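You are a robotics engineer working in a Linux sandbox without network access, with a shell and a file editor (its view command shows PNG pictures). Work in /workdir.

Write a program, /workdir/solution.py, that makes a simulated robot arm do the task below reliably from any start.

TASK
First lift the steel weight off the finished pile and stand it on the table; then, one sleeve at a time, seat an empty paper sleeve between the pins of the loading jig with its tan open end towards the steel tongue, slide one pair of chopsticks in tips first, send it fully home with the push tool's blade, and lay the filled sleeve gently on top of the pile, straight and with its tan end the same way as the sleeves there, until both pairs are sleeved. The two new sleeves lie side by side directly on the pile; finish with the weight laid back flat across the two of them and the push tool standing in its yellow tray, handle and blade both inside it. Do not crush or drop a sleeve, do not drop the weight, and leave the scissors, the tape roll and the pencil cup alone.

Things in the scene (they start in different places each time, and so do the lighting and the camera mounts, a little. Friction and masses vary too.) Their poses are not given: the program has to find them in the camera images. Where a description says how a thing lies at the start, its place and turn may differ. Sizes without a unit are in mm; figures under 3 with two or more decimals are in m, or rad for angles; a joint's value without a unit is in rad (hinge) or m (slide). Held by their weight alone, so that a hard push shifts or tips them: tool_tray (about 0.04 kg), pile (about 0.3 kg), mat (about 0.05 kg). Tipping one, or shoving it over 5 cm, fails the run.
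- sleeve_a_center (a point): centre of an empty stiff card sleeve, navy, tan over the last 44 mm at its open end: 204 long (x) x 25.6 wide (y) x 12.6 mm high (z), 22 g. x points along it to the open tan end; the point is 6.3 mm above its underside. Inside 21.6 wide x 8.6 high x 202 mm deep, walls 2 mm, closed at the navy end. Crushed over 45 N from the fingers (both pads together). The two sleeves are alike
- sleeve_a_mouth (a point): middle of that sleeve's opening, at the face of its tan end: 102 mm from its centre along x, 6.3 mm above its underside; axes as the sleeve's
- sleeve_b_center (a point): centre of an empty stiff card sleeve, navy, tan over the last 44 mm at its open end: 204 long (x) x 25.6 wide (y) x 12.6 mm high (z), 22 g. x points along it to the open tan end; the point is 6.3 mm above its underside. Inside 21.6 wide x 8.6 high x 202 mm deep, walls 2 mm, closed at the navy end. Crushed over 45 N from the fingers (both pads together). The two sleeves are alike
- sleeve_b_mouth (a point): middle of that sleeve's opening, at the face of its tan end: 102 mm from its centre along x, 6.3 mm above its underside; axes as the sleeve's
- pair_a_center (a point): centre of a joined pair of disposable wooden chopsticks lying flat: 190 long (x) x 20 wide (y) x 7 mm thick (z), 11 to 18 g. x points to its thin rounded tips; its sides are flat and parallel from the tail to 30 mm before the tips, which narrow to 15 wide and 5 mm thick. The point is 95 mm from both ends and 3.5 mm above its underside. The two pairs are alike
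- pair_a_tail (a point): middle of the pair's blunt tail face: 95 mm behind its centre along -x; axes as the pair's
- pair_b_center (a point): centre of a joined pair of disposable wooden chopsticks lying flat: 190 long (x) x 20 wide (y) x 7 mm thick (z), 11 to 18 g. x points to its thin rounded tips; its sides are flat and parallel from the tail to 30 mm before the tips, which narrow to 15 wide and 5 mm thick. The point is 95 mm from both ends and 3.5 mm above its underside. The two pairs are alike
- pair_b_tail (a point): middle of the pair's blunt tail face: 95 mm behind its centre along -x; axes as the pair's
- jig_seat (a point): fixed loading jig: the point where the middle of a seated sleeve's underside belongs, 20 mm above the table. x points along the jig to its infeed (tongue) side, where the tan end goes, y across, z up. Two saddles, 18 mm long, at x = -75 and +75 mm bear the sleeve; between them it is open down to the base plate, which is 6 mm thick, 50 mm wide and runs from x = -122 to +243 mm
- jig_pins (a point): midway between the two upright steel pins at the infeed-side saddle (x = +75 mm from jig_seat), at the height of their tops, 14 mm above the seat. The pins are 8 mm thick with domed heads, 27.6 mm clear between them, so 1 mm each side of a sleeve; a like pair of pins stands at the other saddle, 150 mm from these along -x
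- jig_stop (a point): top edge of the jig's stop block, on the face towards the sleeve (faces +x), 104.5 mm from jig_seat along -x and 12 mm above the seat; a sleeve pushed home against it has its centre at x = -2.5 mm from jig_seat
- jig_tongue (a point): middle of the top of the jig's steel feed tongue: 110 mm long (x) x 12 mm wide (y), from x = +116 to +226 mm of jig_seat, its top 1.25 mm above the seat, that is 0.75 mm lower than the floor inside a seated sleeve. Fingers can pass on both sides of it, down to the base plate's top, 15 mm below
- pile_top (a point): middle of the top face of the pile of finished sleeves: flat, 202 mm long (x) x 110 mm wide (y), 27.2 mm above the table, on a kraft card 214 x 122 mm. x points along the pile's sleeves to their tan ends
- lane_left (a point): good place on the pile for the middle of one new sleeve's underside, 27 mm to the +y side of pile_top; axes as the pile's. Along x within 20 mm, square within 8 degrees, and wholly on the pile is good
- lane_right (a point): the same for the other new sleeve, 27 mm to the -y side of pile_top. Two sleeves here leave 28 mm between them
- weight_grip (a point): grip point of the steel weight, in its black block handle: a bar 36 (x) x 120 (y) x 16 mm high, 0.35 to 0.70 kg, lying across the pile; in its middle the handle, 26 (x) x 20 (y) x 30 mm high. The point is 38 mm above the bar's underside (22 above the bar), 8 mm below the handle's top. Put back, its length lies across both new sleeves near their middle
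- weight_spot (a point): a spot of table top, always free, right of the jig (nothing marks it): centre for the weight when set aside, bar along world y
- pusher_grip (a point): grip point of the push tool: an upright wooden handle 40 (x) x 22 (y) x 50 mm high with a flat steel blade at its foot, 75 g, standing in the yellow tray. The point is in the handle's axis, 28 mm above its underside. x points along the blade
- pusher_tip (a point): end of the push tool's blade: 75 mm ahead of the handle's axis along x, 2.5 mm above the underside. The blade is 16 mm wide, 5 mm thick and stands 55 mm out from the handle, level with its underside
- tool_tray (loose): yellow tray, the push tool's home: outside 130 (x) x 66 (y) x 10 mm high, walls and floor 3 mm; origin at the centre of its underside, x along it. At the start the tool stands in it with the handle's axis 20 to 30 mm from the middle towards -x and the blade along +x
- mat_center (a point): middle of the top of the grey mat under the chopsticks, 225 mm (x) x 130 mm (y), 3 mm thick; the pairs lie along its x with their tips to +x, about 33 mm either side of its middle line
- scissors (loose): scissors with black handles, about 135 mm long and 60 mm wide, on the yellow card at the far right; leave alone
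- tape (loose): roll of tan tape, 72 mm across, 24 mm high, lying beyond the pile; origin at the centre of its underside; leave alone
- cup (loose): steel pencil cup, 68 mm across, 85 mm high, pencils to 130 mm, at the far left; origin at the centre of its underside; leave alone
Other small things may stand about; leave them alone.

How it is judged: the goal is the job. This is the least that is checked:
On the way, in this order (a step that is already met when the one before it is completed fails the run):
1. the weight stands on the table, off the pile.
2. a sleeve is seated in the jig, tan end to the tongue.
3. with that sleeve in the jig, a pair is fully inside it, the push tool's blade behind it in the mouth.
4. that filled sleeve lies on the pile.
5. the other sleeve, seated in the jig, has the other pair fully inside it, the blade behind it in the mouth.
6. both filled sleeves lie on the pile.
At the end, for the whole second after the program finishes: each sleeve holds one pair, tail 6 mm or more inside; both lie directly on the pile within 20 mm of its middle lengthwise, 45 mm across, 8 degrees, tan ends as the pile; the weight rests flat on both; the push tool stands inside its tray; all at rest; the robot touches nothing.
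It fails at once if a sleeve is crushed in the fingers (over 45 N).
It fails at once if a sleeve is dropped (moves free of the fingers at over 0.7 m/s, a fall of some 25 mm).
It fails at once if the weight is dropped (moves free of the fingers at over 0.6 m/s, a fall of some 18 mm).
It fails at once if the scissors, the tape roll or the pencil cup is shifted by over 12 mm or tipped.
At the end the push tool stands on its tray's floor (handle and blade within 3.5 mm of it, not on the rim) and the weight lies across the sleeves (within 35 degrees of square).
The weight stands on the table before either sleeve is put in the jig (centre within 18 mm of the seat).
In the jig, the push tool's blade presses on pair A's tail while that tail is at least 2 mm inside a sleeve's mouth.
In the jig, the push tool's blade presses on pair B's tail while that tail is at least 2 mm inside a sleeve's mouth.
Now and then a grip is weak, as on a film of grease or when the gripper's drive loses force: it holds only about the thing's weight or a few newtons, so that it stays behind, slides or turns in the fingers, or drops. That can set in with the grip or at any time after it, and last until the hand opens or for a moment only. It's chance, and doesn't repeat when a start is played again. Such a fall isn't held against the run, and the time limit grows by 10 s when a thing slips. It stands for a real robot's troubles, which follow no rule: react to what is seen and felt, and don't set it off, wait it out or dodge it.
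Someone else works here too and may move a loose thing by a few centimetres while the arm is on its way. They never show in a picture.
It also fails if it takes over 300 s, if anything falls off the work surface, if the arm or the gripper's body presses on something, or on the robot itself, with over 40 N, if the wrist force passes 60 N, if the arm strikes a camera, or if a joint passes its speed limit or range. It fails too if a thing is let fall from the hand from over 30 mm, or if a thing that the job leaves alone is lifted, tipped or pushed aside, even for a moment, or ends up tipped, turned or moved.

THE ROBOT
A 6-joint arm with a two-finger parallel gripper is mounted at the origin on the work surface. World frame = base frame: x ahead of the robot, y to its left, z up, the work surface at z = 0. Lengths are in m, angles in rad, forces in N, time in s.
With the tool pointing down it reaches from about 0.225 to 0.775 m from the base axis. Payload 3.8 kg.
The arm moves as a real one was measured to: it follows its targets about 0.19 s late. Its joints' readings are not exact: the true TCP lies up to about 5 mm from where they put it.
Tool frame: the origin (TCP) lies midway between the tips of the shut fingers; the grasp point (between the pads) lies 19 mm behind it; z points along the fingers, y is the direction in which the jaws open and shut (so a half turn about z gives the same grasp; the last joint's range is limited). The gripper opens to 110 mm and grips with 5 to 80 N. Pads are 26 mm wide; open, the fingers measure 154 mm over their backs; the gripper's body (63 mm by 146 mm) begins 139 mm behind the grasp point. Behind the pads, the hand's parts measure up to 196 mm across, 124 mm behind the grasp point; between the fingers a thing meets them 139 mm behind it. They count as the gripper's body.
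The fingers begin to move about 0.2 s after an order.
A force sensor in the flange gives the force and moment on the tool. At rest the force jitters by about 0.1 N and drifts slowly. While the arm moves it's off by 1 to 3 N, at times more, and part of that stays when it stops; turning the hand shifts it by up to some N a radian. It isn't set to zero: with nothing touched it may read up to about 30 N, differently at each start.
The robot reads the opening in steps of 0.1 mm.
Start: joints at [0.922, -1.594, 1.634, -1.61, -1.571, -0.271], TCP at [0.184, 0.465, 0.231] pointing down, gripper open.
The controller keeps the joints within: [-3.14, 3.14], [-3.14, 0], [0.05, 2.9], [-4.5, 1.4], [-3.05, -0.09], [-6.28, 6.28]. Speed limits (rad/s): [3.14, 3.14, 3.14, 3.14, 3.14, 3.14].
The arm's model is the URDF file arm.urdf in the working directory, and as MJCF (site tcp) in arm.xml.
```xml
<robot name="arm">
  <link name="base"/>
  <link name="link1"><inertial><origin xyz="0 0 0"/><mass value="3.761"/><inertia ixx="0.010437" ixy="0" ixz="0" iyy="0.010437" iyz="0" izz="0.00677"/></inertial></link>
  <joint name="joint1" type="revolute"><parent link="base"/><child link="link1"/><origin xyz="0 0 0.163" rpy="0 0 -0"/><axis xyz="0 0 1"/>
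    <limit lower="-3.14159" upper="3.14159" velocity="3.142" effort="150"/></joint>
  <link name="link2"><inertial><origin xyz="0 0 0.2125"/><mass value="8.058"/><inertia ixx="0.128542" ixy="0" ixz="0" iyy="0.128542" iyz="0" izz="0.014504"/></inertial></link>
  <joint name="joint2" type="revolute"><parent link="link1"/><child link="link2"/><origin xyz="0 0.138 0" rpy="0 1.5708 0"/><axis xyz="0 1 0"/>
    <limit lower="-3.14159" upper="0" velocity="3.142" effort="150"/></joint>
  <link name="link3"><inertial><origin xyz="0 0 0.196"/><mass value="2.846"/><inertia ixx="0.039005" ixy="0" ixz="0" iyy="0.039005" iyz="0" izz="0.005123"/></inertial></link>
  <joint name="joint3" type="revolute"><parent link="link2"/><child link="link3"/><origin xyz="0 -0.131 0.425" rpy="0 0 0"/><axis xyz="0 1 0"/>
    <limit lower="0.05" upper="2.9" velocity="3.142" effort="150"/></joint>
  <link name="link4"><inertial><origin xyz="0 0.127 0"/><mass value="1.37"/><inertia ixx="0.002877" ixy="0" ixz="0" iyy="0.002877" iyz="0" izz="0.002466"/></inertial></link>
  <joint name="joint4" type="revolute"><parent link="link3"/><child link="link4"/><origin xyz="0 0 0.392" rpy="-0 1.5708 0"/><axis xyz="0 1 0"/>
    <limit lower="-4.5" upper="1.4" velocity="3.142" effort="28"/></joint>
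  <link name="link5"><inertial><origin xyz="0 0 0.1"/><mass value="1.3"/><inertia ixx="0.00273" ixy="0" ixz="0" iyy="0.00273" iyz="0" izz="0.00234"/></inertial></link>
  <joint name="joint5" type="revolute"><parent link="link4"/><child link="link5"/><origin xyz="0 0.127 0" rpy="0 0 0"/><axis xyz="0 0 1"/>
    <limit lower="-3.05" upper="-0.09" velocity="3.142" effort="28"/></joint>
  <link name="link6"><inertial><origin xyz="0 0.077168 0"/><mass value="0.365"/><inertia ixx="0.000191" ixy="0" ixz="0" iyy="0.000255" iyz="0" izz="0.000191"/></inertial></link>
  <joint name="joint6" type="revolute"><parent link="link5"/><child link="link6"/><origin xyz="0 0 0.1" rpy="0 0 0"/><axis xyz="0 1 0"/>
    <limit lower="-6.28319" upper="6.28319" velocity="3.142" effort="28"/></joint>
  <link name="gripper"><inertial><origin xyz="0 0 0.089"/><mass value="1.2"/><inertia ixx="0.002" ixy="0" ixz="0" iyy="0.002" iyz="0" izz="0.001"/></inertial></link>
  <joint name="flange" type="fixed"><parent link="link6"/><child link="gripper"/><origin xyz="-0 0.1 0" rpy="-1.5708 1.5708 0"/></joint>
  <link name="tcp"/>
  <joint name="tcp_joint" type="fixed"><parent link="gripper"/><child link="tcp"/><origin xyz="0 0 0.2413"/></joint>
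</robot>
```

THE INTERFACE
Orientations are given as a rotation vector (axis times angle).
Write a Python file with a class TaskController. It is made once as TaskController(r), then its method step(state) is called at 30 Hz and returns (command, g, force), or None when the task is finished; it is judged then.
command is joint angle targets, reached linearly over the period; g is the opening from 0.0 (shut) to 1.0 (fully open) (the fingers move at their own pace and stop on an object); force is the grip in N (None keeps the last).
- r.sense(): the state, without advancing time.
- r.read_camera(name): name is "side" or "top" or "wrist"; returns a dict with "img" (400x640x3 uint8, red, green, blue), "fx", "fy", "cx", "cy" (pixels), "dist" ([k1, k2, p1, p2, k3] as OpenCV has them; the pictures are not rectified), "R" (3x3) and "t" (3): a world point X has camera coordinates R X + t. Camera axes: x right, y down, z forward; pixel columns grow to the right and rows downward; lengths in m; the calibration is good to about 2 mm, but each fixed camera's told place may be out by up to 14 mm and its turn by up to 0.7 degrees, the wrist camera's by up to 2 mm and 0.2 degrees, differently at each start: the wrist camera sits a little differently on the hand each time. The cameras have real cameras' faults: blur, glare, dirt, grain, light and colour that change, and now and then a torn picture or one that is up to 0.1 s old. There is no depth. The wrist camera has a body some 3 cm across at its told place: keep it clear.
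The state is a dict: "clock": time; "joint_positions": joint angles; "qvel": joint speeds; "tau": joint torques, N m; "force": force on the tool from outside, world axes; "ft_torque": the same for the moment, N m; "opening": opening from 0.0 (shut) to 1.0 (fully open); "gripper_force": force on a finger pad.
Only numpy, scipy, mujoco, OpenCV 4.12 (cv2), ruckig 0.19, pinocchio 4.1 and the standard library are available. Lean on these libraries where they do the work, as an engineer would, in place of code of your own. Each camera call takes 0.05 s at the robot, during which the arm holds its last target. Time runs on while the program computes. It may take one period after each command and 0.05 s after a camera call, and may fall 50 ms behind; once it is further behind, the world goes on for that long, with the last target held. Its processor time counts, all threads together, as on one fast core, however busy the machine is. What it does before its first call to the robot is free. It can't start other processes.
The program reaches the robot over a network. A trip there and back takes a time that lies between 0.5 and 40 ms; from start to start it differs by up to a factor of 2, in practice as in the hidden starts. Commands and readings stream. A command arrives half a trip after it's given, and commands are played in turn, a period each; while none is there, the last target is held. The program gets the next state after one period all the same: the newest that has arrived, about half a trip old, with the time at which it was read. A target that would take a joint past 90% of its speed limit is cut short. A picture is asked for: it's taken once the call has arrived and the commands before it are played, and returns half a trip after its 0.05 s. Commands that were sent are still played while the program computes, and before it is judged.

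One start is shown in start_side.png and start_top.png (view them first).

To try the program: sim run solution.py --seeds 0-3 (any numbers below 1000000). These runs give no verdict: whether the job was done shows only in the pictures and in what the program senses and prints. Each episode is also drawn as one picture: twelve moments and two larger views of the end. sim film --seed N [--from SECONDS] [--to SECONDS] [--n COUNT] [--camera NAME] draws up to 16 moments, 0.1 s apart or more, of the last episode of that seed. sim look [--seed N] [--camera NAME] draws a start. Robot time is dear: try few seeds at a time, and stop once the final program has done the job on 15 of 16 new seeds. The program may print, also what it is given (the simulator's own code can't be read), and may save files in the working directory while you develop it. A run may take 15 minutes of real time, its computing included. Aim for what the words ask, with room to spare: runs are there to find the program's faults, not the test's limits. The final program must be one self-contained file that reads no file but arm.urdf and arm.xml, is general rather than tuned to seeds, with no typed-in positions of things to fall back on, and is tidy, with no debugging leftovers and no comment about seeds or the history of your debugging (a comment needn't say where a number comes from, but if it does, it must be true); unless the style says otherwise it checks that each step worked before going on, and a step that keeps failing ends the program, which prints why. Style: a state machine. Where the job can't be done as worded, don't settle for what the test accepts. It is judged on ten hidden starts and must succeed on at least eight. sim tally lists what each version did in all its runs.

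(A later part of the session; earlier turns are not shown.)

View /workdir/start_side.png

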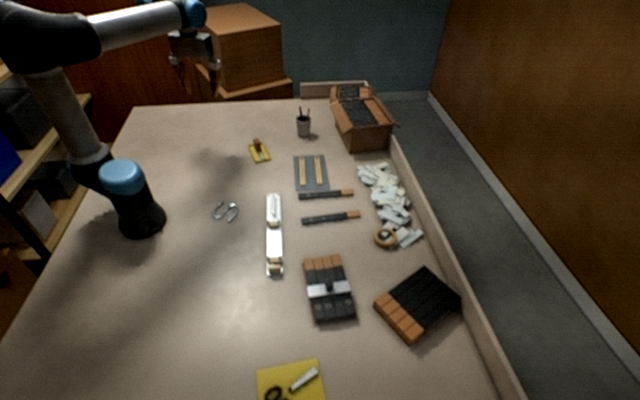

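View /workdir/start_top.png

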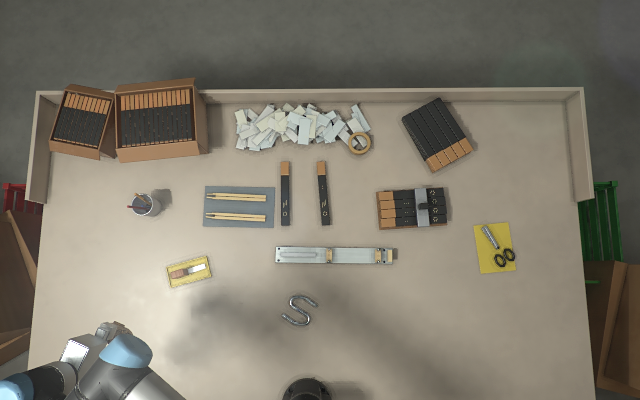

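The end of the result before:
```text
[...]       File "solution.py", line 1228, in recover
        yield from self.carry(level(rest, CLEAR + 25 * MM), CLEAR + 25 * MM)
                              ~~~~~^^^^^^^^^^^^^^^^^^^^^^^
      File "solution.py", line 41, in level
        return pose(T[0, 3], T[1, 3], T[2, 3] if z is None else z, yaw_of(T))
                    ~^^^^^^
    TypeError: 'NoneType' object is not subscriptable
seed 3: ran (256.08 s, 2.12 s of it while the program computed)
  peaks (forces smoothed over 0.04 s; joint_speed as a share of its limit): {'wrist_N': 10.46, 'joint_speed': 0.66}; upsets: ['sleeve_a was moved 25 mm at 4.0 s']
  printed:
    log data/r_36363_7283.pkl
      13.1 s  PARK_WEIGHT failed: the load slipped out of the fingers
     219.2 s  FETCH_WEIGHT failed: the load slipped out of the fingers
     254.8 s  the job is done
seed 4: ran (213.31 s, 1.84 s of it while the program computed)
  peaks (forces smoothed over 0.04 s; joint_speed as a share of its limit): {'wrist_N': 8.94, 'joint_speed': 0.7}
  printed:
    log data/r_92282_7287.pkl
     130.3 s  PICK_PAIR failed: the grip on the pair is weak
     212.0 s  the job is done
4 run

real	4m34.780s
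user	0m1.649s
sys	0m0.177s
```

```bash
cd /workdir; python3 dev/show.py data/log11.pkl txt 122 170; echo; python3 dev/show.py data/log2.pkl txt 40 52;python3 dev/show.py data/log2.pkl txt 120 170; echo; python3 dev/show.py data/log3.pkl txt 5 42; python3 dev/show.py data/log3.pkl txt 210 260;  python3 dev/show.py data/log2.pkl pics 120 141 1.65; cp /tmp/a.png /tmp/b.png;python3 dev/show.py data/log11.pkl pics 128 160 1.65
```

View /tmp/b.png

View /tmp/a.png

View /workdir/pics/film_13_3.png

```text
 122.2    see sleeve [429.4 -73.5 20.0 | 85.77 p0.00] 0.76 0.75
 122.2    seated [-2.5 -0.2 20.0 | 0.18 p0.00]
 122.2 PICK_PAIR
 125.8    see pair [537.1 207.7 3.0 | 87.17 p0.00] 0.93 0.85
 128.9    floor 0.0029
 129.8    grip 0.0175 21.9998
 130.8    see pair [537.4 207.9 30.1 | 87.25 p0.00] 0.91 1.00
 130.8    held [-7.2 1.1 -0.8 | -179.92 p0.00]
 130.8 INSERT_PAIR
 134.7    see pair [444.1 129.6 30.3 | -94.35 p0.00] 0.82 0.71
 134.7    held [-13.0 1.0 -0.8 | 179.86 p0.00]
 134.7 INSERT_PAIR failed: the pair has shifted in the fingers
 134.7 RECOVER
 139.8 RECOVER failed: the load slipped out of the fingers
 139.8 RECOVER
 141.8    see pair [535.1 207.7 3.0 | 85.17 p0.00] 0.70 0.00
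 144.6    see pair [533.7 207.5 3.7 | 86.69 p0.86] 0.63 0.75
 144.6    see pair [533.7 207.5 3.7 | 86.69 p0.86] 0.63 0.75
 144.6    found [533.7 207.5 3.7 | 86.69 p0.86] 1.1306 0.0030
 144.6 PICK_PAIR
 146.4    see pair [533.8 208.1 3.0 | 86.76 p0.00] 0.93 0.89
 149.4    floor 0.0029
 150.4    grip 0.0160 21.9999
 151.4    see pair [534.1 207.8 30.2 | 86.88 p0.00] 0.90 1.00
 151.4    held [-6.7 1.1 -0.8 | -179.89 p0.00]
 151.4 INSERT_PAIR
 155.3    see pair [444.8 135.0 30.3 | -94.60 p0.00] 0.80 0.70
 155.3    held [-7.1 0.8 -0.8 | 179.62 p0.00]
 155.3    see sleeve [429.3 -70.1 20.0 | 85.40 p0.00] 0.78 0.85
 155.3    mouth one [101.9 -0.3 0.0 | -0.38 p0.00]
 155.3    mouth two [101.9 -0.3 0.0 | -0.38 p0.00]
 157.7    early -0.0001
 164.3    see pair [437.9 42.8 21.2 | -94.72 p0.00] 0.72 0.96
 164.3 PICK_TOOL
 166.9    see push tool [407.2 297.0 3.0 | -83.73 p0.00] 0.72 0.95

  40.2    early -0.0013
  42.1    see sleeve [446.0 -139.8 20.0 | 86.19 p0.00] 0.61 0.81
  42.1    seated [1.1 0.1 20.0 | 0.01 p0.00]
  42.1 PICK_PAIR
  45.5    see pair [631.4 298.4 3.0 | 90.80 p0.00] 0.85 1.00
  47.8    see pair [630.5 299.1 3.0 | 90.76 p0.00] 0.88 0.97
  50.6    floor 0.0038
  51.6    grip 0.0160 21.9997
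 122.5    early -0.0015
 124.3    see sleeve [445.9 -142.9 20.0 | 86.24 p0.00] 0.63 0.79
 124.3    seated [-2.0 0.1 20.0 | 0.06 p0.00]
 124.3 PICK_PAIR
 127.9    see pair [673.2 259.9 3.0 | 93.44 p0.00] 0.22 0.36
 127.9 PICK_PAIR failed: the pair isn't where it was
 127.9 RECOVER
 130.3    see pair [565.0 273.0 3.0 | -89.10 p0.00] 0.63 0.00
 134.8    see pair [565.7 272.4 5.3 | -85.40 p3.38] 0.49 0.69
 134.8    see pair [565.7 272.4 5.3 | -85.40 p3.38] 0.49 0.69
 134.8    found [565.7 272.4 5.3 | -85.40 p3.38] 5.4395 0.0030
 138.8    grip 0.0163 22.0808

   5.7    see weight [594.5 -268.3 27.2 | 85.76 p0.00] 0.92 0.89
   6.8    see weight [594.0 -268.6 27.2 | 85.60 p0.00] 0.94 1.00
  11.3    floor 0.0033
  12.6    grip 0.0177 28.8414
  13.1 PARK_WEIGHT
  13.1 PARK_WEIGHT failed: the load slipped out of the fingers
  13.1 RECOVER
  14.7    see weight [594.1 -267.6 24.0 | 85.60 p0.00] 0.96 0.00
  17.2    see weight [593.6 -272.2 27.2 | 85.60 p-12.28] 0.87 0.93
  17.2    see weight [593.6 -272.2 27.2 | 85.60 p-12.28] 0.87 0.93
  17.2    found [593.6 -272.2 27.2 | 85.60 p-12.28] 12.2818 0.0272
  23.2    grip 0.0157 74.9985
  30.4    early -0.0017
  31.6 LIFT_WEIGHT
  32.6    see weight [417.4 -330.6 0.0 | 84.36 p0.00] 0.93 0.98
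  36.9    floor 0.0027
  38.0    grip 0.0157 74.9985
  38.8 PARK_WEIGHT
 210.4    see sleeve's print [615.7 -284.1 27.2 | 85.05 p0.00] 0.75 0.97
 210.4    lane [1.1 -27.5 27.2 | -0.12 p0.00]
 210.4 INSPECT_PILE
 211.7    see pile [587.8 -285.4 0.0 | 85.46 p0.00] 0.70 0.52
 211.7    see sleeve's print [560.9 -280.2 27.2 | 85.07 p0.00] 0.78 1.00
 211.7    lane [3.1 27.2 27.2 | -0.39 p0.00]
 211.7    see sleeve's print [616.0 -285.0 27.2 | 85.08 p0.00] 0.83 1.00
 211.7    lane [2.7 -28.1 27.2 | -0.38 p0.00]
 211.7 FETCH_WEIGHT
 213.5    see weight [417.8 -326.2 0.0 | 84.41 p0.00] 0.92 0.81
 217.5    floor 0.0025
 218.7    grip 0.0176 31.7282
 219.2 FETCH_WEIGHT failed: the load slipped out of the fingers
 219.2 RECOVER
 220.9    see weight [417.7 -328.1 3.0 | -95.59 p0.00] 0.93 0.00
 223.5    see weight [418.1 -322.7 -0.1 | 84.40 p13.71] 0.60 0.90
 223.5    see weight [418.1 -322.7 -0.1 | 84.40 p13.71] 0.60 0.90
 223.5    found [418.1 -322.7 -0.1 | 84.40 p13.71] 13.7109 0.0000
 229.5    grip 0.0154 74.9995
 236.0    early -0.0010
 237.2 FETCH_WEIGHT
 238.2    see weight [418.7 -321.0 0.0 | 84.17 p0.00] 0.93 0.84
 242.3    floor 0.0025
 243.4    grip 0.0157 74.9988
 244.3 REPLACE_WEIGHT
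 246.6    see pile [587.7 -287.4 0.0 | 85.12 p0.00] 0.73 0.89
 251.6    early 0.0010
 253.5    see weight [588.4 -284.1 39.8 | 85.06 p0.00] 0.78 0.77
 253.5    weight [3.4 -0.4 39.8 | -0.05 p0.00]
 253.5 RETREAT
 254.8 the job is done
```

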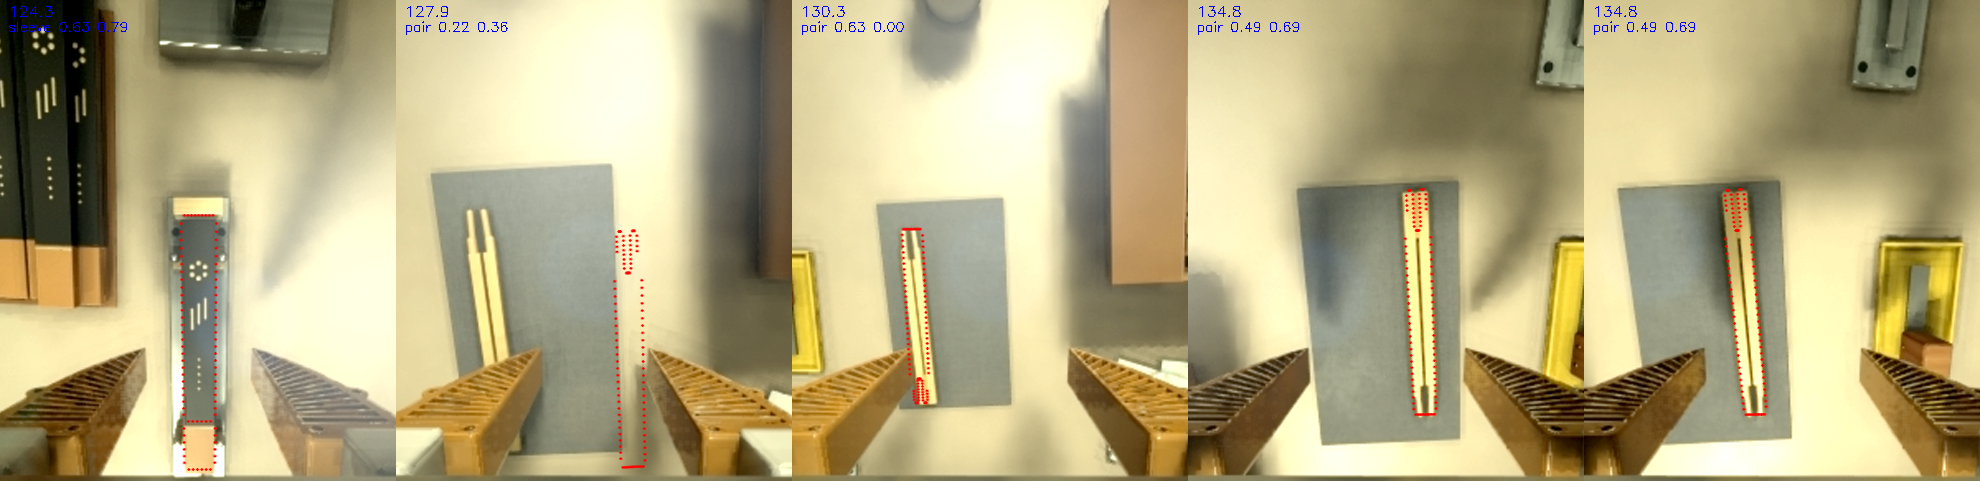

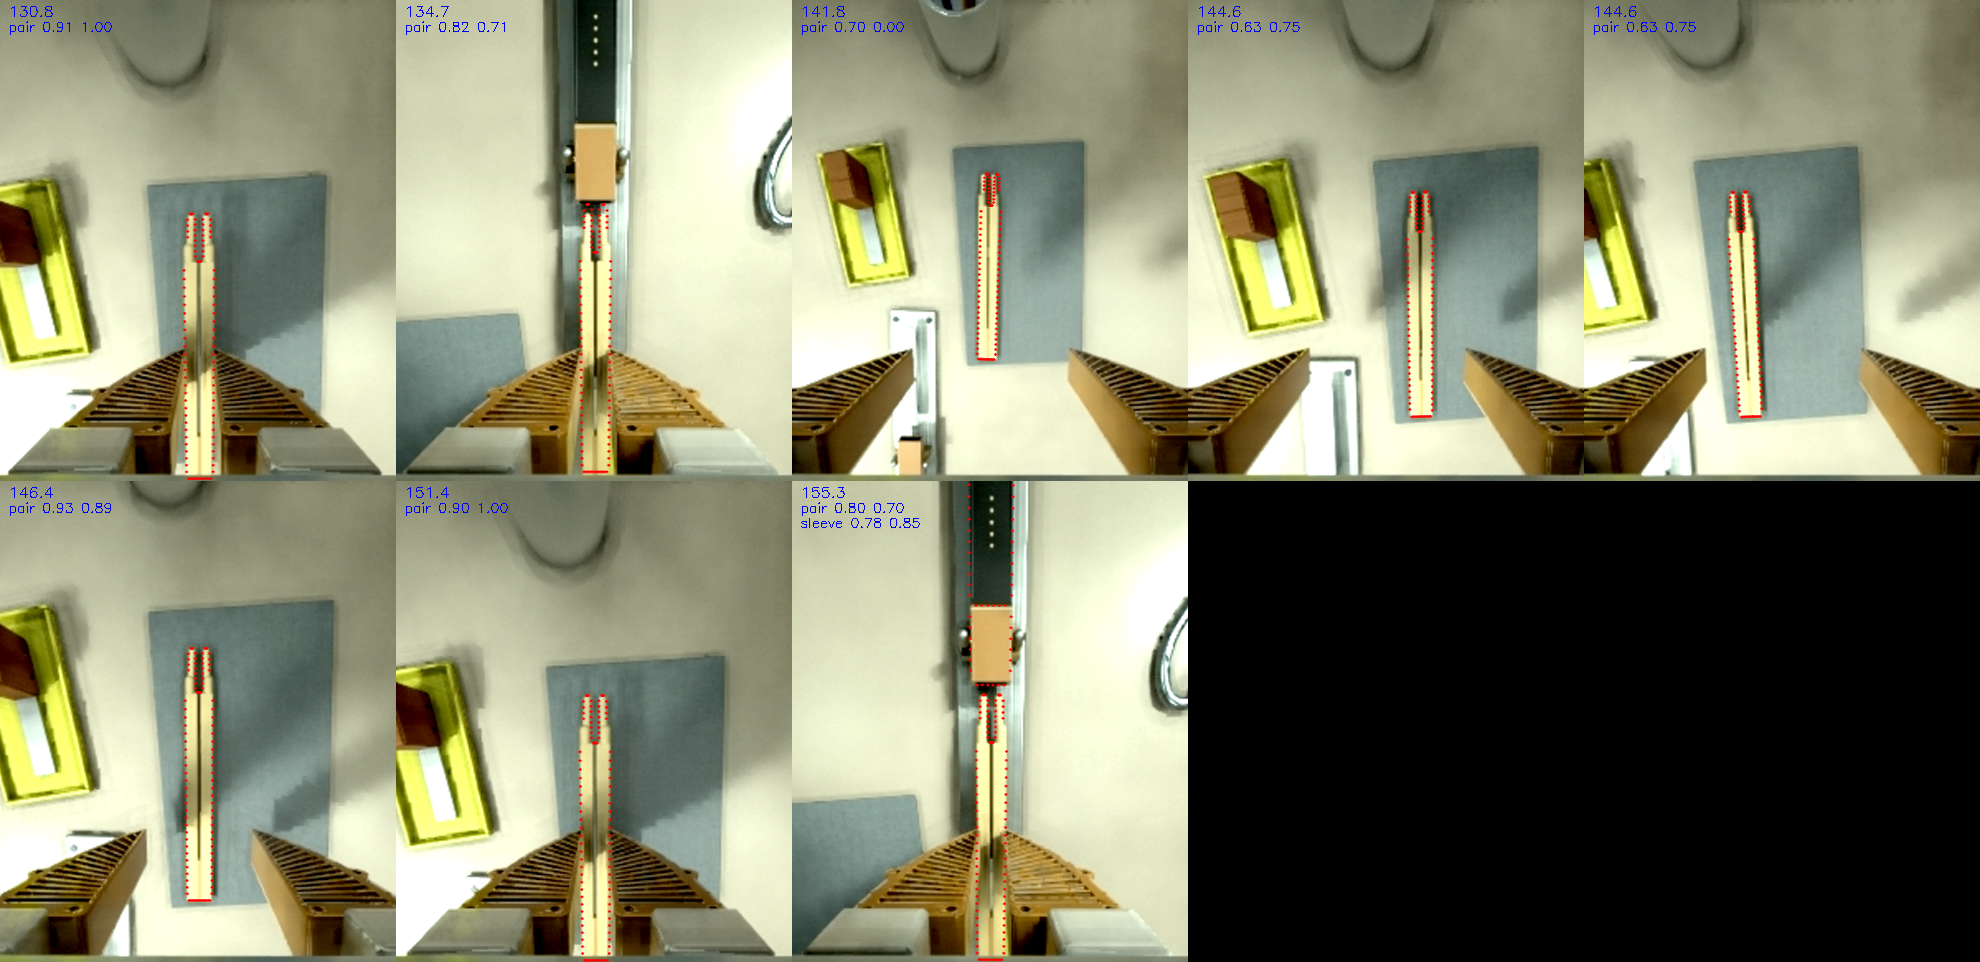

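```text
The path /workdir/pics/film_13_3.png does not exist. Please provide a valid path.
```

```bash
cd /workdir; head -24 data/log2.txt; python3 dev/show.py data/log3.pkl rows 11.7 13.3 2; python3 dev/show.py data/log11.pkl rows 134.7 140 6; python3 dev/show.py data/log4.pkl rows 129.5 130.5 2; grep -hE "pushed|lane|tray \[.*\]$|weight \[.*\]$|seated|mouth|early" data/log4.txt; ls pics
```

```text
   0.0 SURVEY
   0.0    see jig [458.0 -138.0 0.0 | 85.64 p0.00] 0.82 1.00
   0.0    see pile [577.0 -292.0 0.0 | 83.07 p0.00] 0.72 1.00
   0.0    see tray [435.0 282.0 0.0 | 90.91 p0.00] 0.86 1.00
   0.0    see sleeve [647.0 -53.0 0.0 | -5.45 p0.00] 0.86 1.00
   0.0    see sleeve [665.0 62.0 0.0 | 4.00 p0.00] 0.74 1.00
   0.0    see pair [580.0 277.0 3.0 | 94.90 p0.00] 0.93 1.00
   0.0    see pair [645.0 302.0 3.0 | 90.90 p0.00] 0.91 1.00
   2.3 LIFT_WEIGHT
   5.8    see weight [559.5 -303.9 27.2 | 79.02 p0.00] 0.72 1.00
   6.8    see weight [559.7 -303.5 27.2 | 79.10 p0.00] 0.70 0.94
  11.3    floor 0.0033
  12.5    grip 0.0174 74.9967
  13.0 PARK_WEIGHT
  18.4    early 0.0027
  20.3    see weight [398.5 -372.6 0.0 | 82.45 p0.00] 0.58 0.58
  20.3 MEASURE_JIG
  22.6    see jig [446.3 -140.8 0.0 | 86.12 p0.00] 0.70 0.79
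  24.2    see jig [445.9 -141.5 0.0 | 86.15 p0.00] 0.74 0.93
  25.8    see jig [446.2 -140.8 0.0 | 86.16 p0.00] 0.63 0.79
  25.8    jig [446.1 -140.9 0.0 | 86.18 p0.00]
  25.8 PICK_SLEEVE
  28.5    see sleeve [634.3 -53.0 0.0 | -6.47 p0.00] 0.81 1.00
  31.9    floor 0.0033
11.72 p 594.1 -268.6 51.79 tg 594.0 -268.6 55.47 F   0.0   0.0   0.0 M  0.00  0.00  0.00 o 38.0 g 0.0
11.78 p 594.1 -268.6 53.46 tg 594.0 -268.6 55.47 F  -0.2  -0.7   0.0 M -0.01  0.00  0.01 o 38.0 g 0.0
11.85 p 594.1 -268.6 54.47 tg 594.0 -268.6 55.47 F   0.5  -0.4  -0.3 M -0.02  0.01  0.01 o 38.0 g 0.0
11.92 p 594.1 -268.6 54.96 tg 594.0 -268.6 55.47 F   0.8  -0.2  -0.1 M -0.01  0.01  0.01 o 38.0 g 0.0
11.98 p 594.1 -268.5 55.25 tg 594.0 -268.6 55.47 F   0.8  -0.0  -0.3 M -0.01  0.01 -0.01 o 29.5 g 0.0
12.05 p 594.1 -268.6 55.36 tg 594.0 -268.6 55.47 F   0.4  -0.4  -0.3 M -0.01  0.01  0.01 o 24.2 g 0.0
12.12 p 594.0 -268.6 55.40 tg 594.0 -268.6 55.47 F   0.5  -0.2  -0.1 M -0.01 -0.00  0.00 o 21.4 g 0.0
12.18 p 594.1 -268.6 55.44 tg 594.0 -268.6 55.47 F   0.8  -0.4  -0.5 M -0.01 -0.14  0.01 o 19.3 g 7.6
12.25 p 594.1 -268.6 55.44 tg 594.0 -268.6 55.47 F   1.3  -0.6  -0.9 M -0.08 -0.32 -0.00 o 17.7 g 45.4
12.32 p 594.1 -268.5 55.45 tg 594.0 -268.6 55.47 F   1.3  -0.5  -0.9 M -0.07 -0.30 -0.00 o 17.4 g 75.0
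12.38 p 594.1 -268.5 55.45 tg 594.0 -268.6 55.47 F   1.1  -0.4  -0.4 M -0.03 -0.18  0.00 o 17.2 g 39.8
12.45 p 594.1 -268.5 55.46 tg 594.0 -268.6 55.47 F   1.1  -0.7  -0.4 M -0.04 -0.17 -0.01 o 17.7 g 29.4
12.52 p 594.1 -268.5 55.44 tg 594.0 -268.6 55.47 F   1.2  -0.5  -0.5 M -0.03 -0.17 -0.01 o 17.7 g 28.9
12.58 p 594.1 -268.5 55.43 tg 594.0 -268.6 55.86 F   1.1  -0.5  -0.6 M -0.03 -0.18 -0.00 o 17.7 g 28.8
12.65 p 594.1 -268.6 55.47 tg 594.0 -268.6 58.60 F   1.1  -0.6  -0.8 M -0.06 -0.22  0.00 o 17.7 g 28.8
12.72 p 594.0 -268.5 55.57 tg 594.0 -268.6 64.30 F   0.7  -0.2  -2.6 M -0.06 -0.15 -0.00 o 17.7 g 28.8
12.78 p 593.9 -268.4 56.60 tg 594.0 -268.6 70.93 F   0.5  -0.3  -2.8 M -0.03 -0.18 -0.00 o 17.7 g 28.8
12.85 p 593.8 -268.4 59.43 tg 594.0 -268.6 76.53 F   0.6  -0.6  -3.4 M -0.01 -0.15 -0.01 o 17.5 g 28.8
12.92 p 593.8 -268.4 63.88 tg 594.0 -268.6 79.11 F   1.7   0.0  -2.9 M -0.00  0.04 -0.00 o 17.1 g 28.8
12.98 p 593.9 -268.5 68.92 tg 594.0 -268.6 79.45 F   0.5   0.1  -2.2 M -0.00  0.15  0.00 o 16.2 g 28.8
13.05 p 594.0 -268.5 73.23 tg 594.0 -268.6 79.45 F   0.1  -0.3  -1.9 M  0.01  0.13  0.01 o 13.7 g 28.8
13.12 p 594.4 -268.8 76.62 tg 594.0 -268.6 79.85 F   0.3  -1.0   3.2 M -0.04 -0.05 -0.01 o 4.1 g 0.9
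13.18 p 594.2 -268.6 77.98 tg 594.0 -268.6 82.59 F   0.3  -0.3  -0.1 M  0.01  0.03  0.00 o 1.0 g 0.0
13.25 p 594.0 -268.6 78.89 tg 594.0 -268.6 88.43 F   0.1  -0.8  -0.4 M -0.02 -0.02  0.00 o 0.4 g 0.0
134.72 p 446.1 142.5 33.24 tg 446.2 142.5 33.25 F   0.0   0.0   0.0 M  0.00  0.00  0.00 o 17.5 g 22.0
135.10 p 446.1 142.5 33.78 tg 446.2 142.5 47.33 F   0.7  -0.1  -0.7 M -0.00 -0.00 -0.01 o 17.5 g 22.0
135.30 p 446.1 142.5 46.98 tg 446.2 142.5 71.68 F  -0.8  -0.5  -0.8 M -0.01  0.00  0.00 o 17.5 g 22.0
135.50 p 446.5 142.5 67.17 tg 446.2 142.5 73.95 F   0.2  -1.0  -0.0 M  0.00  0.01 -0.01 o 17.5 g 22.0
135.70 p 446.3 142.5 73.02 tg 447.9 143.6 73.95 F   0.2  -0.3  -0.5 M -0.01  0.03  0.00 o 17.5 g 22.0
135.90 p 448.1 143.7 73.85 tg 454.0 147.5 73.95 F  -0.0  -0.1   0.4 M -0.03  0.04  0.00 o 17.5 g 22.0
136.10 p 453.7 147.3 73.94 tg 463.5 153.7 73.95 F   0.5  -0.9  -0.7 M -0.02  0.05  0.02 o 17.5 g 22.0
136.30 p 462.5 153.0 74.01 tg 473.3 160.0 73.95 F   1.7  -0.7  -0.2 M -0.00  0.04  0.02 o 17.5 g 22.0
136.50 p 472.1 159.3 74.01 tg 483.1 166.4 73.95 F   1.6  -1.3   1.1 M  0.01  0.05  0.03 o 17.5 g 22.0
136.70 p 481.9 165.6 73.97 tg 492.9 172.7 73.95 F  -0.7  -0.7  -1.6 M  0.02  0.06  0.03 o 17.5 g 22.0
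136.90 p 491.7 171.9 73.99 tg 502.7 179.0 73.95 F   1.8  -3.2   0.5 M  0.04  0.07  0.01 o 17.5 g 22.0
137.10 p 501.5 178.3 73.98 tg 512.5 185.4 73.95 F   1.5  -2.8  -2.0 M  0.05  0.07 -0.01 o 17.5 g 22.0
137.30 p 511.3 184.6 73.97 tg 522.3 191.7 73.95 F   1.8  -2.7   0.8 M  0.07  0.07 -0.03 o 17.5 g 22.0
137.50 p 521.1 190.9 73.94 tg 530.9 197.3 73.95 F   1.7  -4.9  -1.7 M  0.10  0.06 -0.06 o 17.5 g 22.0
137.70 p 529.6 196.4 74.01 tg 535.4 200.2 73.95 F   0.9  -3.7   1.1 M  0.11  0.01 -0.10 o 17.5 g 22.0
137.90 p 534.4 199.6 73.92 tg 535.9 200.6 73.95 F   1.1  -4.2  -0.4 M  0.12  0.01 -0.11 o 17.5 g 22.0
138.10 p 535.7 200.4 73.85 tg 535.9 200.6 68.21 F   0.3  -3.6  -0.2 M  0.11  0.03 -0.11 o 17.5 g 22.0
138.30 p 536.1 200.6 67.59 tg 535.9 200.6 48.46 F   0.8  -3.6   1.5 M  0.10  0.03 -0.10 o 17.5 g 22.0
138.50 p 536.0 200.6 50.32 tg 535.9 200.6 28.46 F   0.2  -3.7  -0.0 M  0.09  0.04 -0.10 o 17.5 g 22.0
138.70 p 536.1 200.6 30.88 tg 535.9 200.6 15.27 F   0.6  -3.6  -1.0 M  0.09  0.02 -0.09 o 17.5 g 22.0
138.90 p 535.8 200.5 18.01 tg 535.9 200.6 15.15 F  -0.1  -3.5  -0.5 M  0.10  0.03 -0.10 o 17.5 g 22.0
139.10 p 535.9 200.6 15.48 tg 535.9 200.6 15.15 F   1.2  -3.6  -0.4 M  0.11  0.03 -0.10 o 17.5 g 22.0
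139.30 p 535.9 200.6 15.19 tg 535.9 200.6 15.15 F   0.7  -3.7  -0.2 M  0.10  0.03 -0.09 o 17.5 g 22.0
139.50 p 535.9 200.6 15.06 tg 535.9 200.6 12.38 F   0.8  -3.5   0.0 M  0.10  0.03 -0.11 o 17.5 g 22.0
139.70 p 536.0 200.6 12.54 tg 535.9 200.6 8.95 F   0.9  -3.4  -0.1 M  0.09  0.04 -0.10 o 19.6 g 1.1
139.90 p 536.9 200.6 10.75 tg 535.9 200.6 14.91 F  -0.1  -3.5  14.8 M -0.04  0.28 -0.10 o 0.8 g 7.4
129.50 p 591.5 190.5 6.66 tg 591.4 190.5 7.10 F   0.0   0.0   0.0 M  0.00  0.00  0.00 o 38.0 g 0.2
129.57 p 591.4 190.5 6.82 tg 591.4 190.5 7.10 F   0.1  -0.1  -0.6 M  0.02 -0.06  0.00 o 38.0 g 0.0
129.63 p 591.4 190.5 6.96 tg 591.4 190.5 7.10 F   0.3   0.3  -0.5 M  0.01 -0.05  0.00 o 38.0 g 0.0
129.70 p 591.4 190.5 7.04 tg 591.4 190.5 7.10 F   0.1   0.2  -0.8 M  0.01 -0.06  0.01 o 29.5 g 0.0
129.77 p 591.4 190.5 7.04 tg 591.4 190.5 7.10 F   0.1   0.2  -0.6 M  0.01 -0.05  0.01 o 24.2 g 0.0
129.83 p 591.4 190.5 7.07 tg 591.4 190.5 7.10 F   0.1   0.0  -0.6 M  0.02 -0.07 -0.00 o 21.4 g 0.0
129.90 p 591.4 190.5 7.11 tg 591.4 190.5 7.10 F   0.2   0.2  -0.4 M  0.00 -0.07  0.01 o 19.3 g 2.5
129.97 p 591.4 190.5 7.12 tg 591.4 190.5 7.10 F   0.2   0.2  -0.4 M  0.01 -0.06 -0.00 o 17.4 g 12.4
130.03 p 591.4 190.5 7.06 tg 591.4 190.5 7.10 F   0.2  -0.0  -0.4 M  0.02 -0.07  0.00 o 16.0 g 22.0
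130.10 p 591.4 190.5 7.07 tg 591.4 190.5 7.10 F  -0.0   0.2  -0.3 M  0.01 -0.05  0.00 o 17.0 g 12.0
130.17 p 591.4 190.5 7.10 tg 591.4 190.5 7.10 F  -0.1   0.2  -0.4 M  0.02 -0.05  0.01 o 19.6 g 1.2
130.23 p 591.4 190.5 7.09 tg 591.4 190.5 7.10 F  -0.2   0.1  -0.5 M  0.01 -0.05  0.00 o 19.7 g 0.7
130.30 p 591.4 190.5 7.10 tg 591.4 190.5 7.10 F   0.1   0.1  -0.6 M  0.02 -0.04 -0.00 o 19.8 g 0.7
130.37 p 591.4 190.5 7.10 tg 591.4 190.5 7.10 F   0.1   0.1  -0.4 M  0.01 -0.05  0.00 o 19.8 g 0.7
130.43 p 591.4 190.5 7.10 tg 591.4 190.5 7.10 F  -0.1  -0.1  -0.5 M  0.01 -0.06  0.00 o 19.8 g 0.7
130.50 p 591.4 190.5 7.09 tg 591.4 190.5 7.10 F   0.2   0.0  -0.4 M  0.01 -0.05 -0.00 o 19.8 g 0.7
  18.9    early -0.0009
  40.3    early -0.0015
  42.2    seated [-3.0 -0.3 20.0 | 0.04 p0.00]
  55.5    mouth one [101.1 -0.9 0.0 | -0.66 p0.00]
  55.5    mouth two [101.7 -0.2 0.0 | -0.10 p0.00]
  57.9    early -0.0001
  76.0    early -0.0007
  83.4    pushed 0.0860 [0.46 0.07 0.05]
  89.8    early 0.0007
  91.8    in tray [47.83 11.3 ]
 104.1    early 0.0010
 106.0    lane [0.4 27.1 27.2 | -0.29 p0.00]
 119.9    early -0.0013
 121.8    seated [-2.9 -0.1 20.0 | 0.04 p0.00]
 142.3    mouth one [101.1 -0.8 0.0 | -0.50 p0.00]
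 142.3    mouth two [101.6 -0.3 0.0 | -0.12 p0.00]
 144.8    early 0.0001
 162.9    early -0.0007
 170.1    pushed 0.0860 [0.46 0.07 0.05]
 176.4    early 0.0007
 178.3    in tray [47.97 11.5 ]
 190.6    early 0.0018
 192.4    lane [0.2 -26.9 27.2 | -0.15 p0.00]
 193.7    lane [-1.1 27.6 27.2 | -0.10 p0.00]
 193.7    lane [-1.6 -27.1 27.2 | 0.03 p0.00]
 208.8    early 0.0012
 210.7    weight [-0.9 0.7 39.8 | 0.10 p0.00]
film_12_0.png
film_12_1.png
film_12_11.png
film_16_11.png
film_16_2.png
film_16_3.png
film_16_4.png
film_5_0.png
film_5_1.png
film_5_2.png
film_5_3.png
film_6_0.png
film_7_0.png
film_8_0.png
film_9_0.png
look_1.png
look_2.png
look_3.png
part_0_0.png
```

```bash
cd /workdir; python3 dev/show.py data/log2.pkl rows 12.3 19 4; python3 dev/show.py data/log2.pkl pics 5 23 1.65; grep -h -A1 "PARK_WEIGHT$" data/log*.txt | grep early
```

View /tmp/a.png

View /workdir/pics/film_16_4.png

```text
12.30 p 559.8 -303.5 55.47 tg 559.7 -303.5 55.50 F   0.0   0.0   0.0 M  0.00  0.00  0.00 o 17.4 g 75.0
12.43 p 559.8 -303.5 55.48 tg 559.7 -303.5 55.50 F  -0.1  -0.3   0.1 M -0.01 -0.01  0.00 o 17.4 g 75.0
12.57 p 559.8 -303.4 55.51 tg 559.7 -303.5 58.64 F   0.3  -0.3  -0.6 M -0.03 -0.03  0.00 o 17.4 g 75.0
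12.70 p 559.3 -303.1 56.35 tg 559.7 -303.5 70.96 F  -1.0  -0.6  -5.6 M  0.13  0.37 -0.01 o 17.4 g 75.0
12.83 p 559.3 -303.1 63.50 tg 559.7 -303.5 79.13 F  -1.0   0.9  -4.8 M  0.10  0.33 -0.01 o 17.4 g 75.0
12.97 p 559.5 -303.3 72.95 tg 559.7 -303.5 79.47 F  -0.7  -0.1  -4.3 M  0.08  0.32 -0.01 o 17.4 g 75.0
13.10 p 559.4 -303.3 77.24 tg 553.7 -306.0 79.28 F  -0.4   0.3  -4.7 M  0.11  0.29 -0.01 o 17.4 g 75.0
13.23 p 556.6 -304.3 78.28 tg 532.5 -314.9 78.59 F   0.5   1.1  -5.2 M  0.24  0.09 -0.01 o 17.4 g 75.0
13.37 p 544.0 -309.7 78.20 tg 500.2 -328.6 77.54 F   1.3   1.1  -5.5 M  0.25 -0.02 -0.01 o 17.4 g 75.0
13.50 p 519.3 -320.6 77.60 tg 466.8 -342.6 76.46 F   0.4   0.1  -5.2 M  0.15  0.18 -0.00 o 17.4 g 75.0
13.63 p 488.4 -333.9 76.72 tg 433.8 -356.6 75.39 F  -1.0  -1.0  -4.3 M  0.07  0.29 -0.00 o 17.4 g 75.0
13.77 p 455.8 -347.7 75.74 tg 408.9 -367.0 74.58 F  -1.3   0.2  -5.7 M  0.05  0.44 -0.01 o 17.4 g 75.0
13.90 p 426.8 -359.9 74.82 tg 399.7 -370.9 74.28 F  -2.5   0.2  -5.2 M  0.01  0.90  0.00 o 15.3 g 75.2
14.03 p 408.5 -367.2 74.12 tg 399.3 -371.1 74.27 F  -2.2  -0.8  -5.0 M -0.07  0.69  0.00 o 15.0 g 75.0
14.17 p 401.6 -369.8 73.91 tg 399.3 -371.1 72.94 F  -0.1  -0.3  -4.5 M  0.03  0.49  0.00 o 15.0 g 75.0
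14.30 p 399.8 -370.6 73.17 tg 399.3 -371.1 62.19 F  -0.7   0.7  -4.3 M  0.06  0.39  0.00 o 15.0 g 75.0
14.43 p 399.4 -370.8 67.47 tg 399.3 -371.1 52.91 F  -1.2  -0.6  -4.6 M  0.06  0.35 -0.01 o 15.0 g 75.0
14.57 p 399.1 -370.7 58.30 tg 399.3 -371.1 52.27 F  -1.6   0.8  -4.9 M  0.07  0.34  0.00 o 15.0 g 75.0
14.70 p 399.1 -370.6 53.54 tg 399.3 -371.1 52.27 F  -0.7  -0.1  -5.2 M  0.08  0.36 -0.02 o 15.0 g 75.0
14.83 p 399.1 -370.6 52.18 tg 399.3 -371.1 52.27 F  -1.4  -0.0  -5.2 M  0.08  0.34 -0.01 o 15.0 g 75.0
14.97 p 399.1 -370.7 51.87 tg 399.3 -371.1 52.27 F  -1.2   0.1  -4.9 M  0.06  0.34 -0.01 o 15.0 g 75.0
15.10 p 399.1 -370.7 51.80 tg 399.3 -371.1 52.27 F  -1.4   0.4  -4.8 M  0.07  0.34  0.00 o 15.0 g 75.0
15.23 p 399.1 -370.7 51.74 tg 399.3 -371.1 52.27 F  -1.2   0.2  -4.9 M  0.08  0.34 -0.01 o 15.0 g 75.0
15.37 p 399.1 -370.7 51.73 tg 399.3 -371.1 52.27 F  -1.2   0.3  -4.8 M  0.07  0.34 -0.00 o 15.0 g 75.0
15.50 p 399.1 -370.7 51.75 tg 399.3 -371.1 52.27 F  -1.3   0.4  -4.8 M  0.06  0.34 -0.00 o 15.0 g 75.0
15.63 p 399.1 -370.7 51.74 tg 399.3 -371.1 52.27 F  -1.4   0.4  -4.8 M  0.07  0.34 -0.00 o 15.0 g 75.0
15.77 p 399.1 -370.7 51.76 tg 399.3 -371.1 52.27 F  -1.2   0.4  -4.7 M  0.06  0.34 -0.00 o 15.0 g 75.0
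15.90 p 399.1 -370.7 51.77 tg 399.3 -371.1 50.33 F  -1.2   0.5  -4.8 M  0.07  0.34 -0.00 o 15.0 g 75.0
16.03 p 399.1 -370.7 50.90 tg 399.3 -371.1 47.00 F  -1.3  -0.2  -4.1 M  0.06  0.32 -0.01 o 15.0 g 75.0
16.17 p 399.1 -370.7 48.46 tg 399.3 -371.1 43.67 F  -1.1  -0.0  -5.0 M  0.07  0.34 -0.02 o 15.0 g 75.0
16.30 p 399.1 -370.7 45.33 tg 399.3 -371.1 40.33 F  -0.5   0.3  -4.5 M  0.07  0.34 -0.02 o 15.0 g 75.0
16.43 p 399.1 -370.7 42.09 tg 399.3 -371.1 37.00 F  -0.9   0.4  -5.0 M  0.06  0.35  0.00 o 15.0 g 75.0
16.57 p 399.1 -370.7 38.76 tg 399.3 -371.1 33.67 F  -1.0  -0.3  -4.5 M  0.08  0.34  0.01 o 15.0 g 75.0
16.70 p 399.1 -370.7 35.41 tg 399.3 -371.1 31.28 F  -1.4  -0.1  -4.7 M  0.08  0.34 -0.01 o 15.0 g 75.0
16.83 p 399.0 -370.6 32.43 tg 399.3 -371.1 31.27 F  -1.1  -0.1  -4.9 M  0.08  0.34 -0.00 o 15.0 g 75.0
16.97 p 399.1 -370.6 31.18 tg 399.3 -371.1 31.27 F  -0.9  -0.2  -3.8 M  0.10  0.31 -0.00 o 15.0 g 75.0
17.10 p 399.2 -370.8 31.04 tg 399.3 -371.1 31.27 F  -1.2   0.6  -1.7 M  0.21  0.47 -0.01 o 15.0 g 75.0
17.23 p 399.2 -370.9 31.05 tg 399.3 -371.1 31.27 F  -1.4   0.5  -1.3 M  0.24  0.49 -0.02 o 15.0 g 75.0
17.37 p 399.2 -370.9 31.05 tg 399.3 -371.1 31.27 F  -1.4   0.6  -1.1 M  0.25  0.49 -0.02 o 15.0 g 75.0
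17.50 p 399.2 -370.9 31.05 tg 399.3 -371.1 31.27 F  -1.3   0.5  -1.2 M  0.25  0.50 -0.00 o 15.0 g 75.0
17.63 p 399.2 -370.8 31.02 tg 399.3 -371.1 31.27 F  -1.5   0.4  -1.2 M  0.23  0.50 -0.01 o 15.0 g 75.0
17.77 p 399.2 -370.9 31.04 tg 399.3 -371.1 31.27 F  -1.2   0.5  -1.3 M  0.24  0.50 -0.01 o 15.0 g 75.0
17.90 p 399.2 -370.9 31.09 tg 399.3 -371.1 31.27 F  -1.6   0.6  -1.1 M  0.24  0.50 -0.01 o 15.0 g 75.0
18.03 p 399.2 -370.8 31.03 tg 399.3 -371.1 31.27 F  -1.5   0.4  -1.1 M  0.25  0.50 -0.00 o 15.0 g 75.0
18.17 p 399.2 -370.9 31.07 tg 399.3 -371.1 31.27 F  -1.4   0.5  -1.1 M  0.23  0.49 -0.01 o 15.0 g 75.0
18.30 p 399.2 -370.9 31.03 tg 399.3 -371.1 30.63 F  -1.5   0.7  -0.7 M  0.28  0.54 -0.01 o 15.0 g 75.0
18.43 p 399.3 -371.0 30.93 tg 399.2 -370.9 30.97 F  -1.9   1.3   4.0 M  0.46  0.66 -0.01 o 15.0 g 75.0
18.57 p 399.3 -371.0 30.95 tg 399.2 -370.9 30.97 F  -1.3   0.4   2.2 M  0.10  0.41 -0.00 o 15.0 g 75.0
18.70 p 399.3 -371.0 30.96 tg 399.2 -370.9 30.97 F  -1.1  -0.2   1.2 M  0.09  0.35 -0.01 o 29.8 g 0.0
18.83 p 399.2 -370.9 30.95 tg 399.2 -370.9 30.97 F  -1.0   0.0   1.2 M  0.07  0.36 -0.01 o 33.8 g 0.0
18.97 p 399.2 -370.9 30.99 tg 399.2 -370.9 31.02 F  -1.0   0.3   1.1 M  0.08  0.36 -0.01 o 34.0 g 0.0
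  21.0    early -0.0007
  18.4    early 0.0027
  43.9    early -0.0000
  18.9    early -0.0009
```

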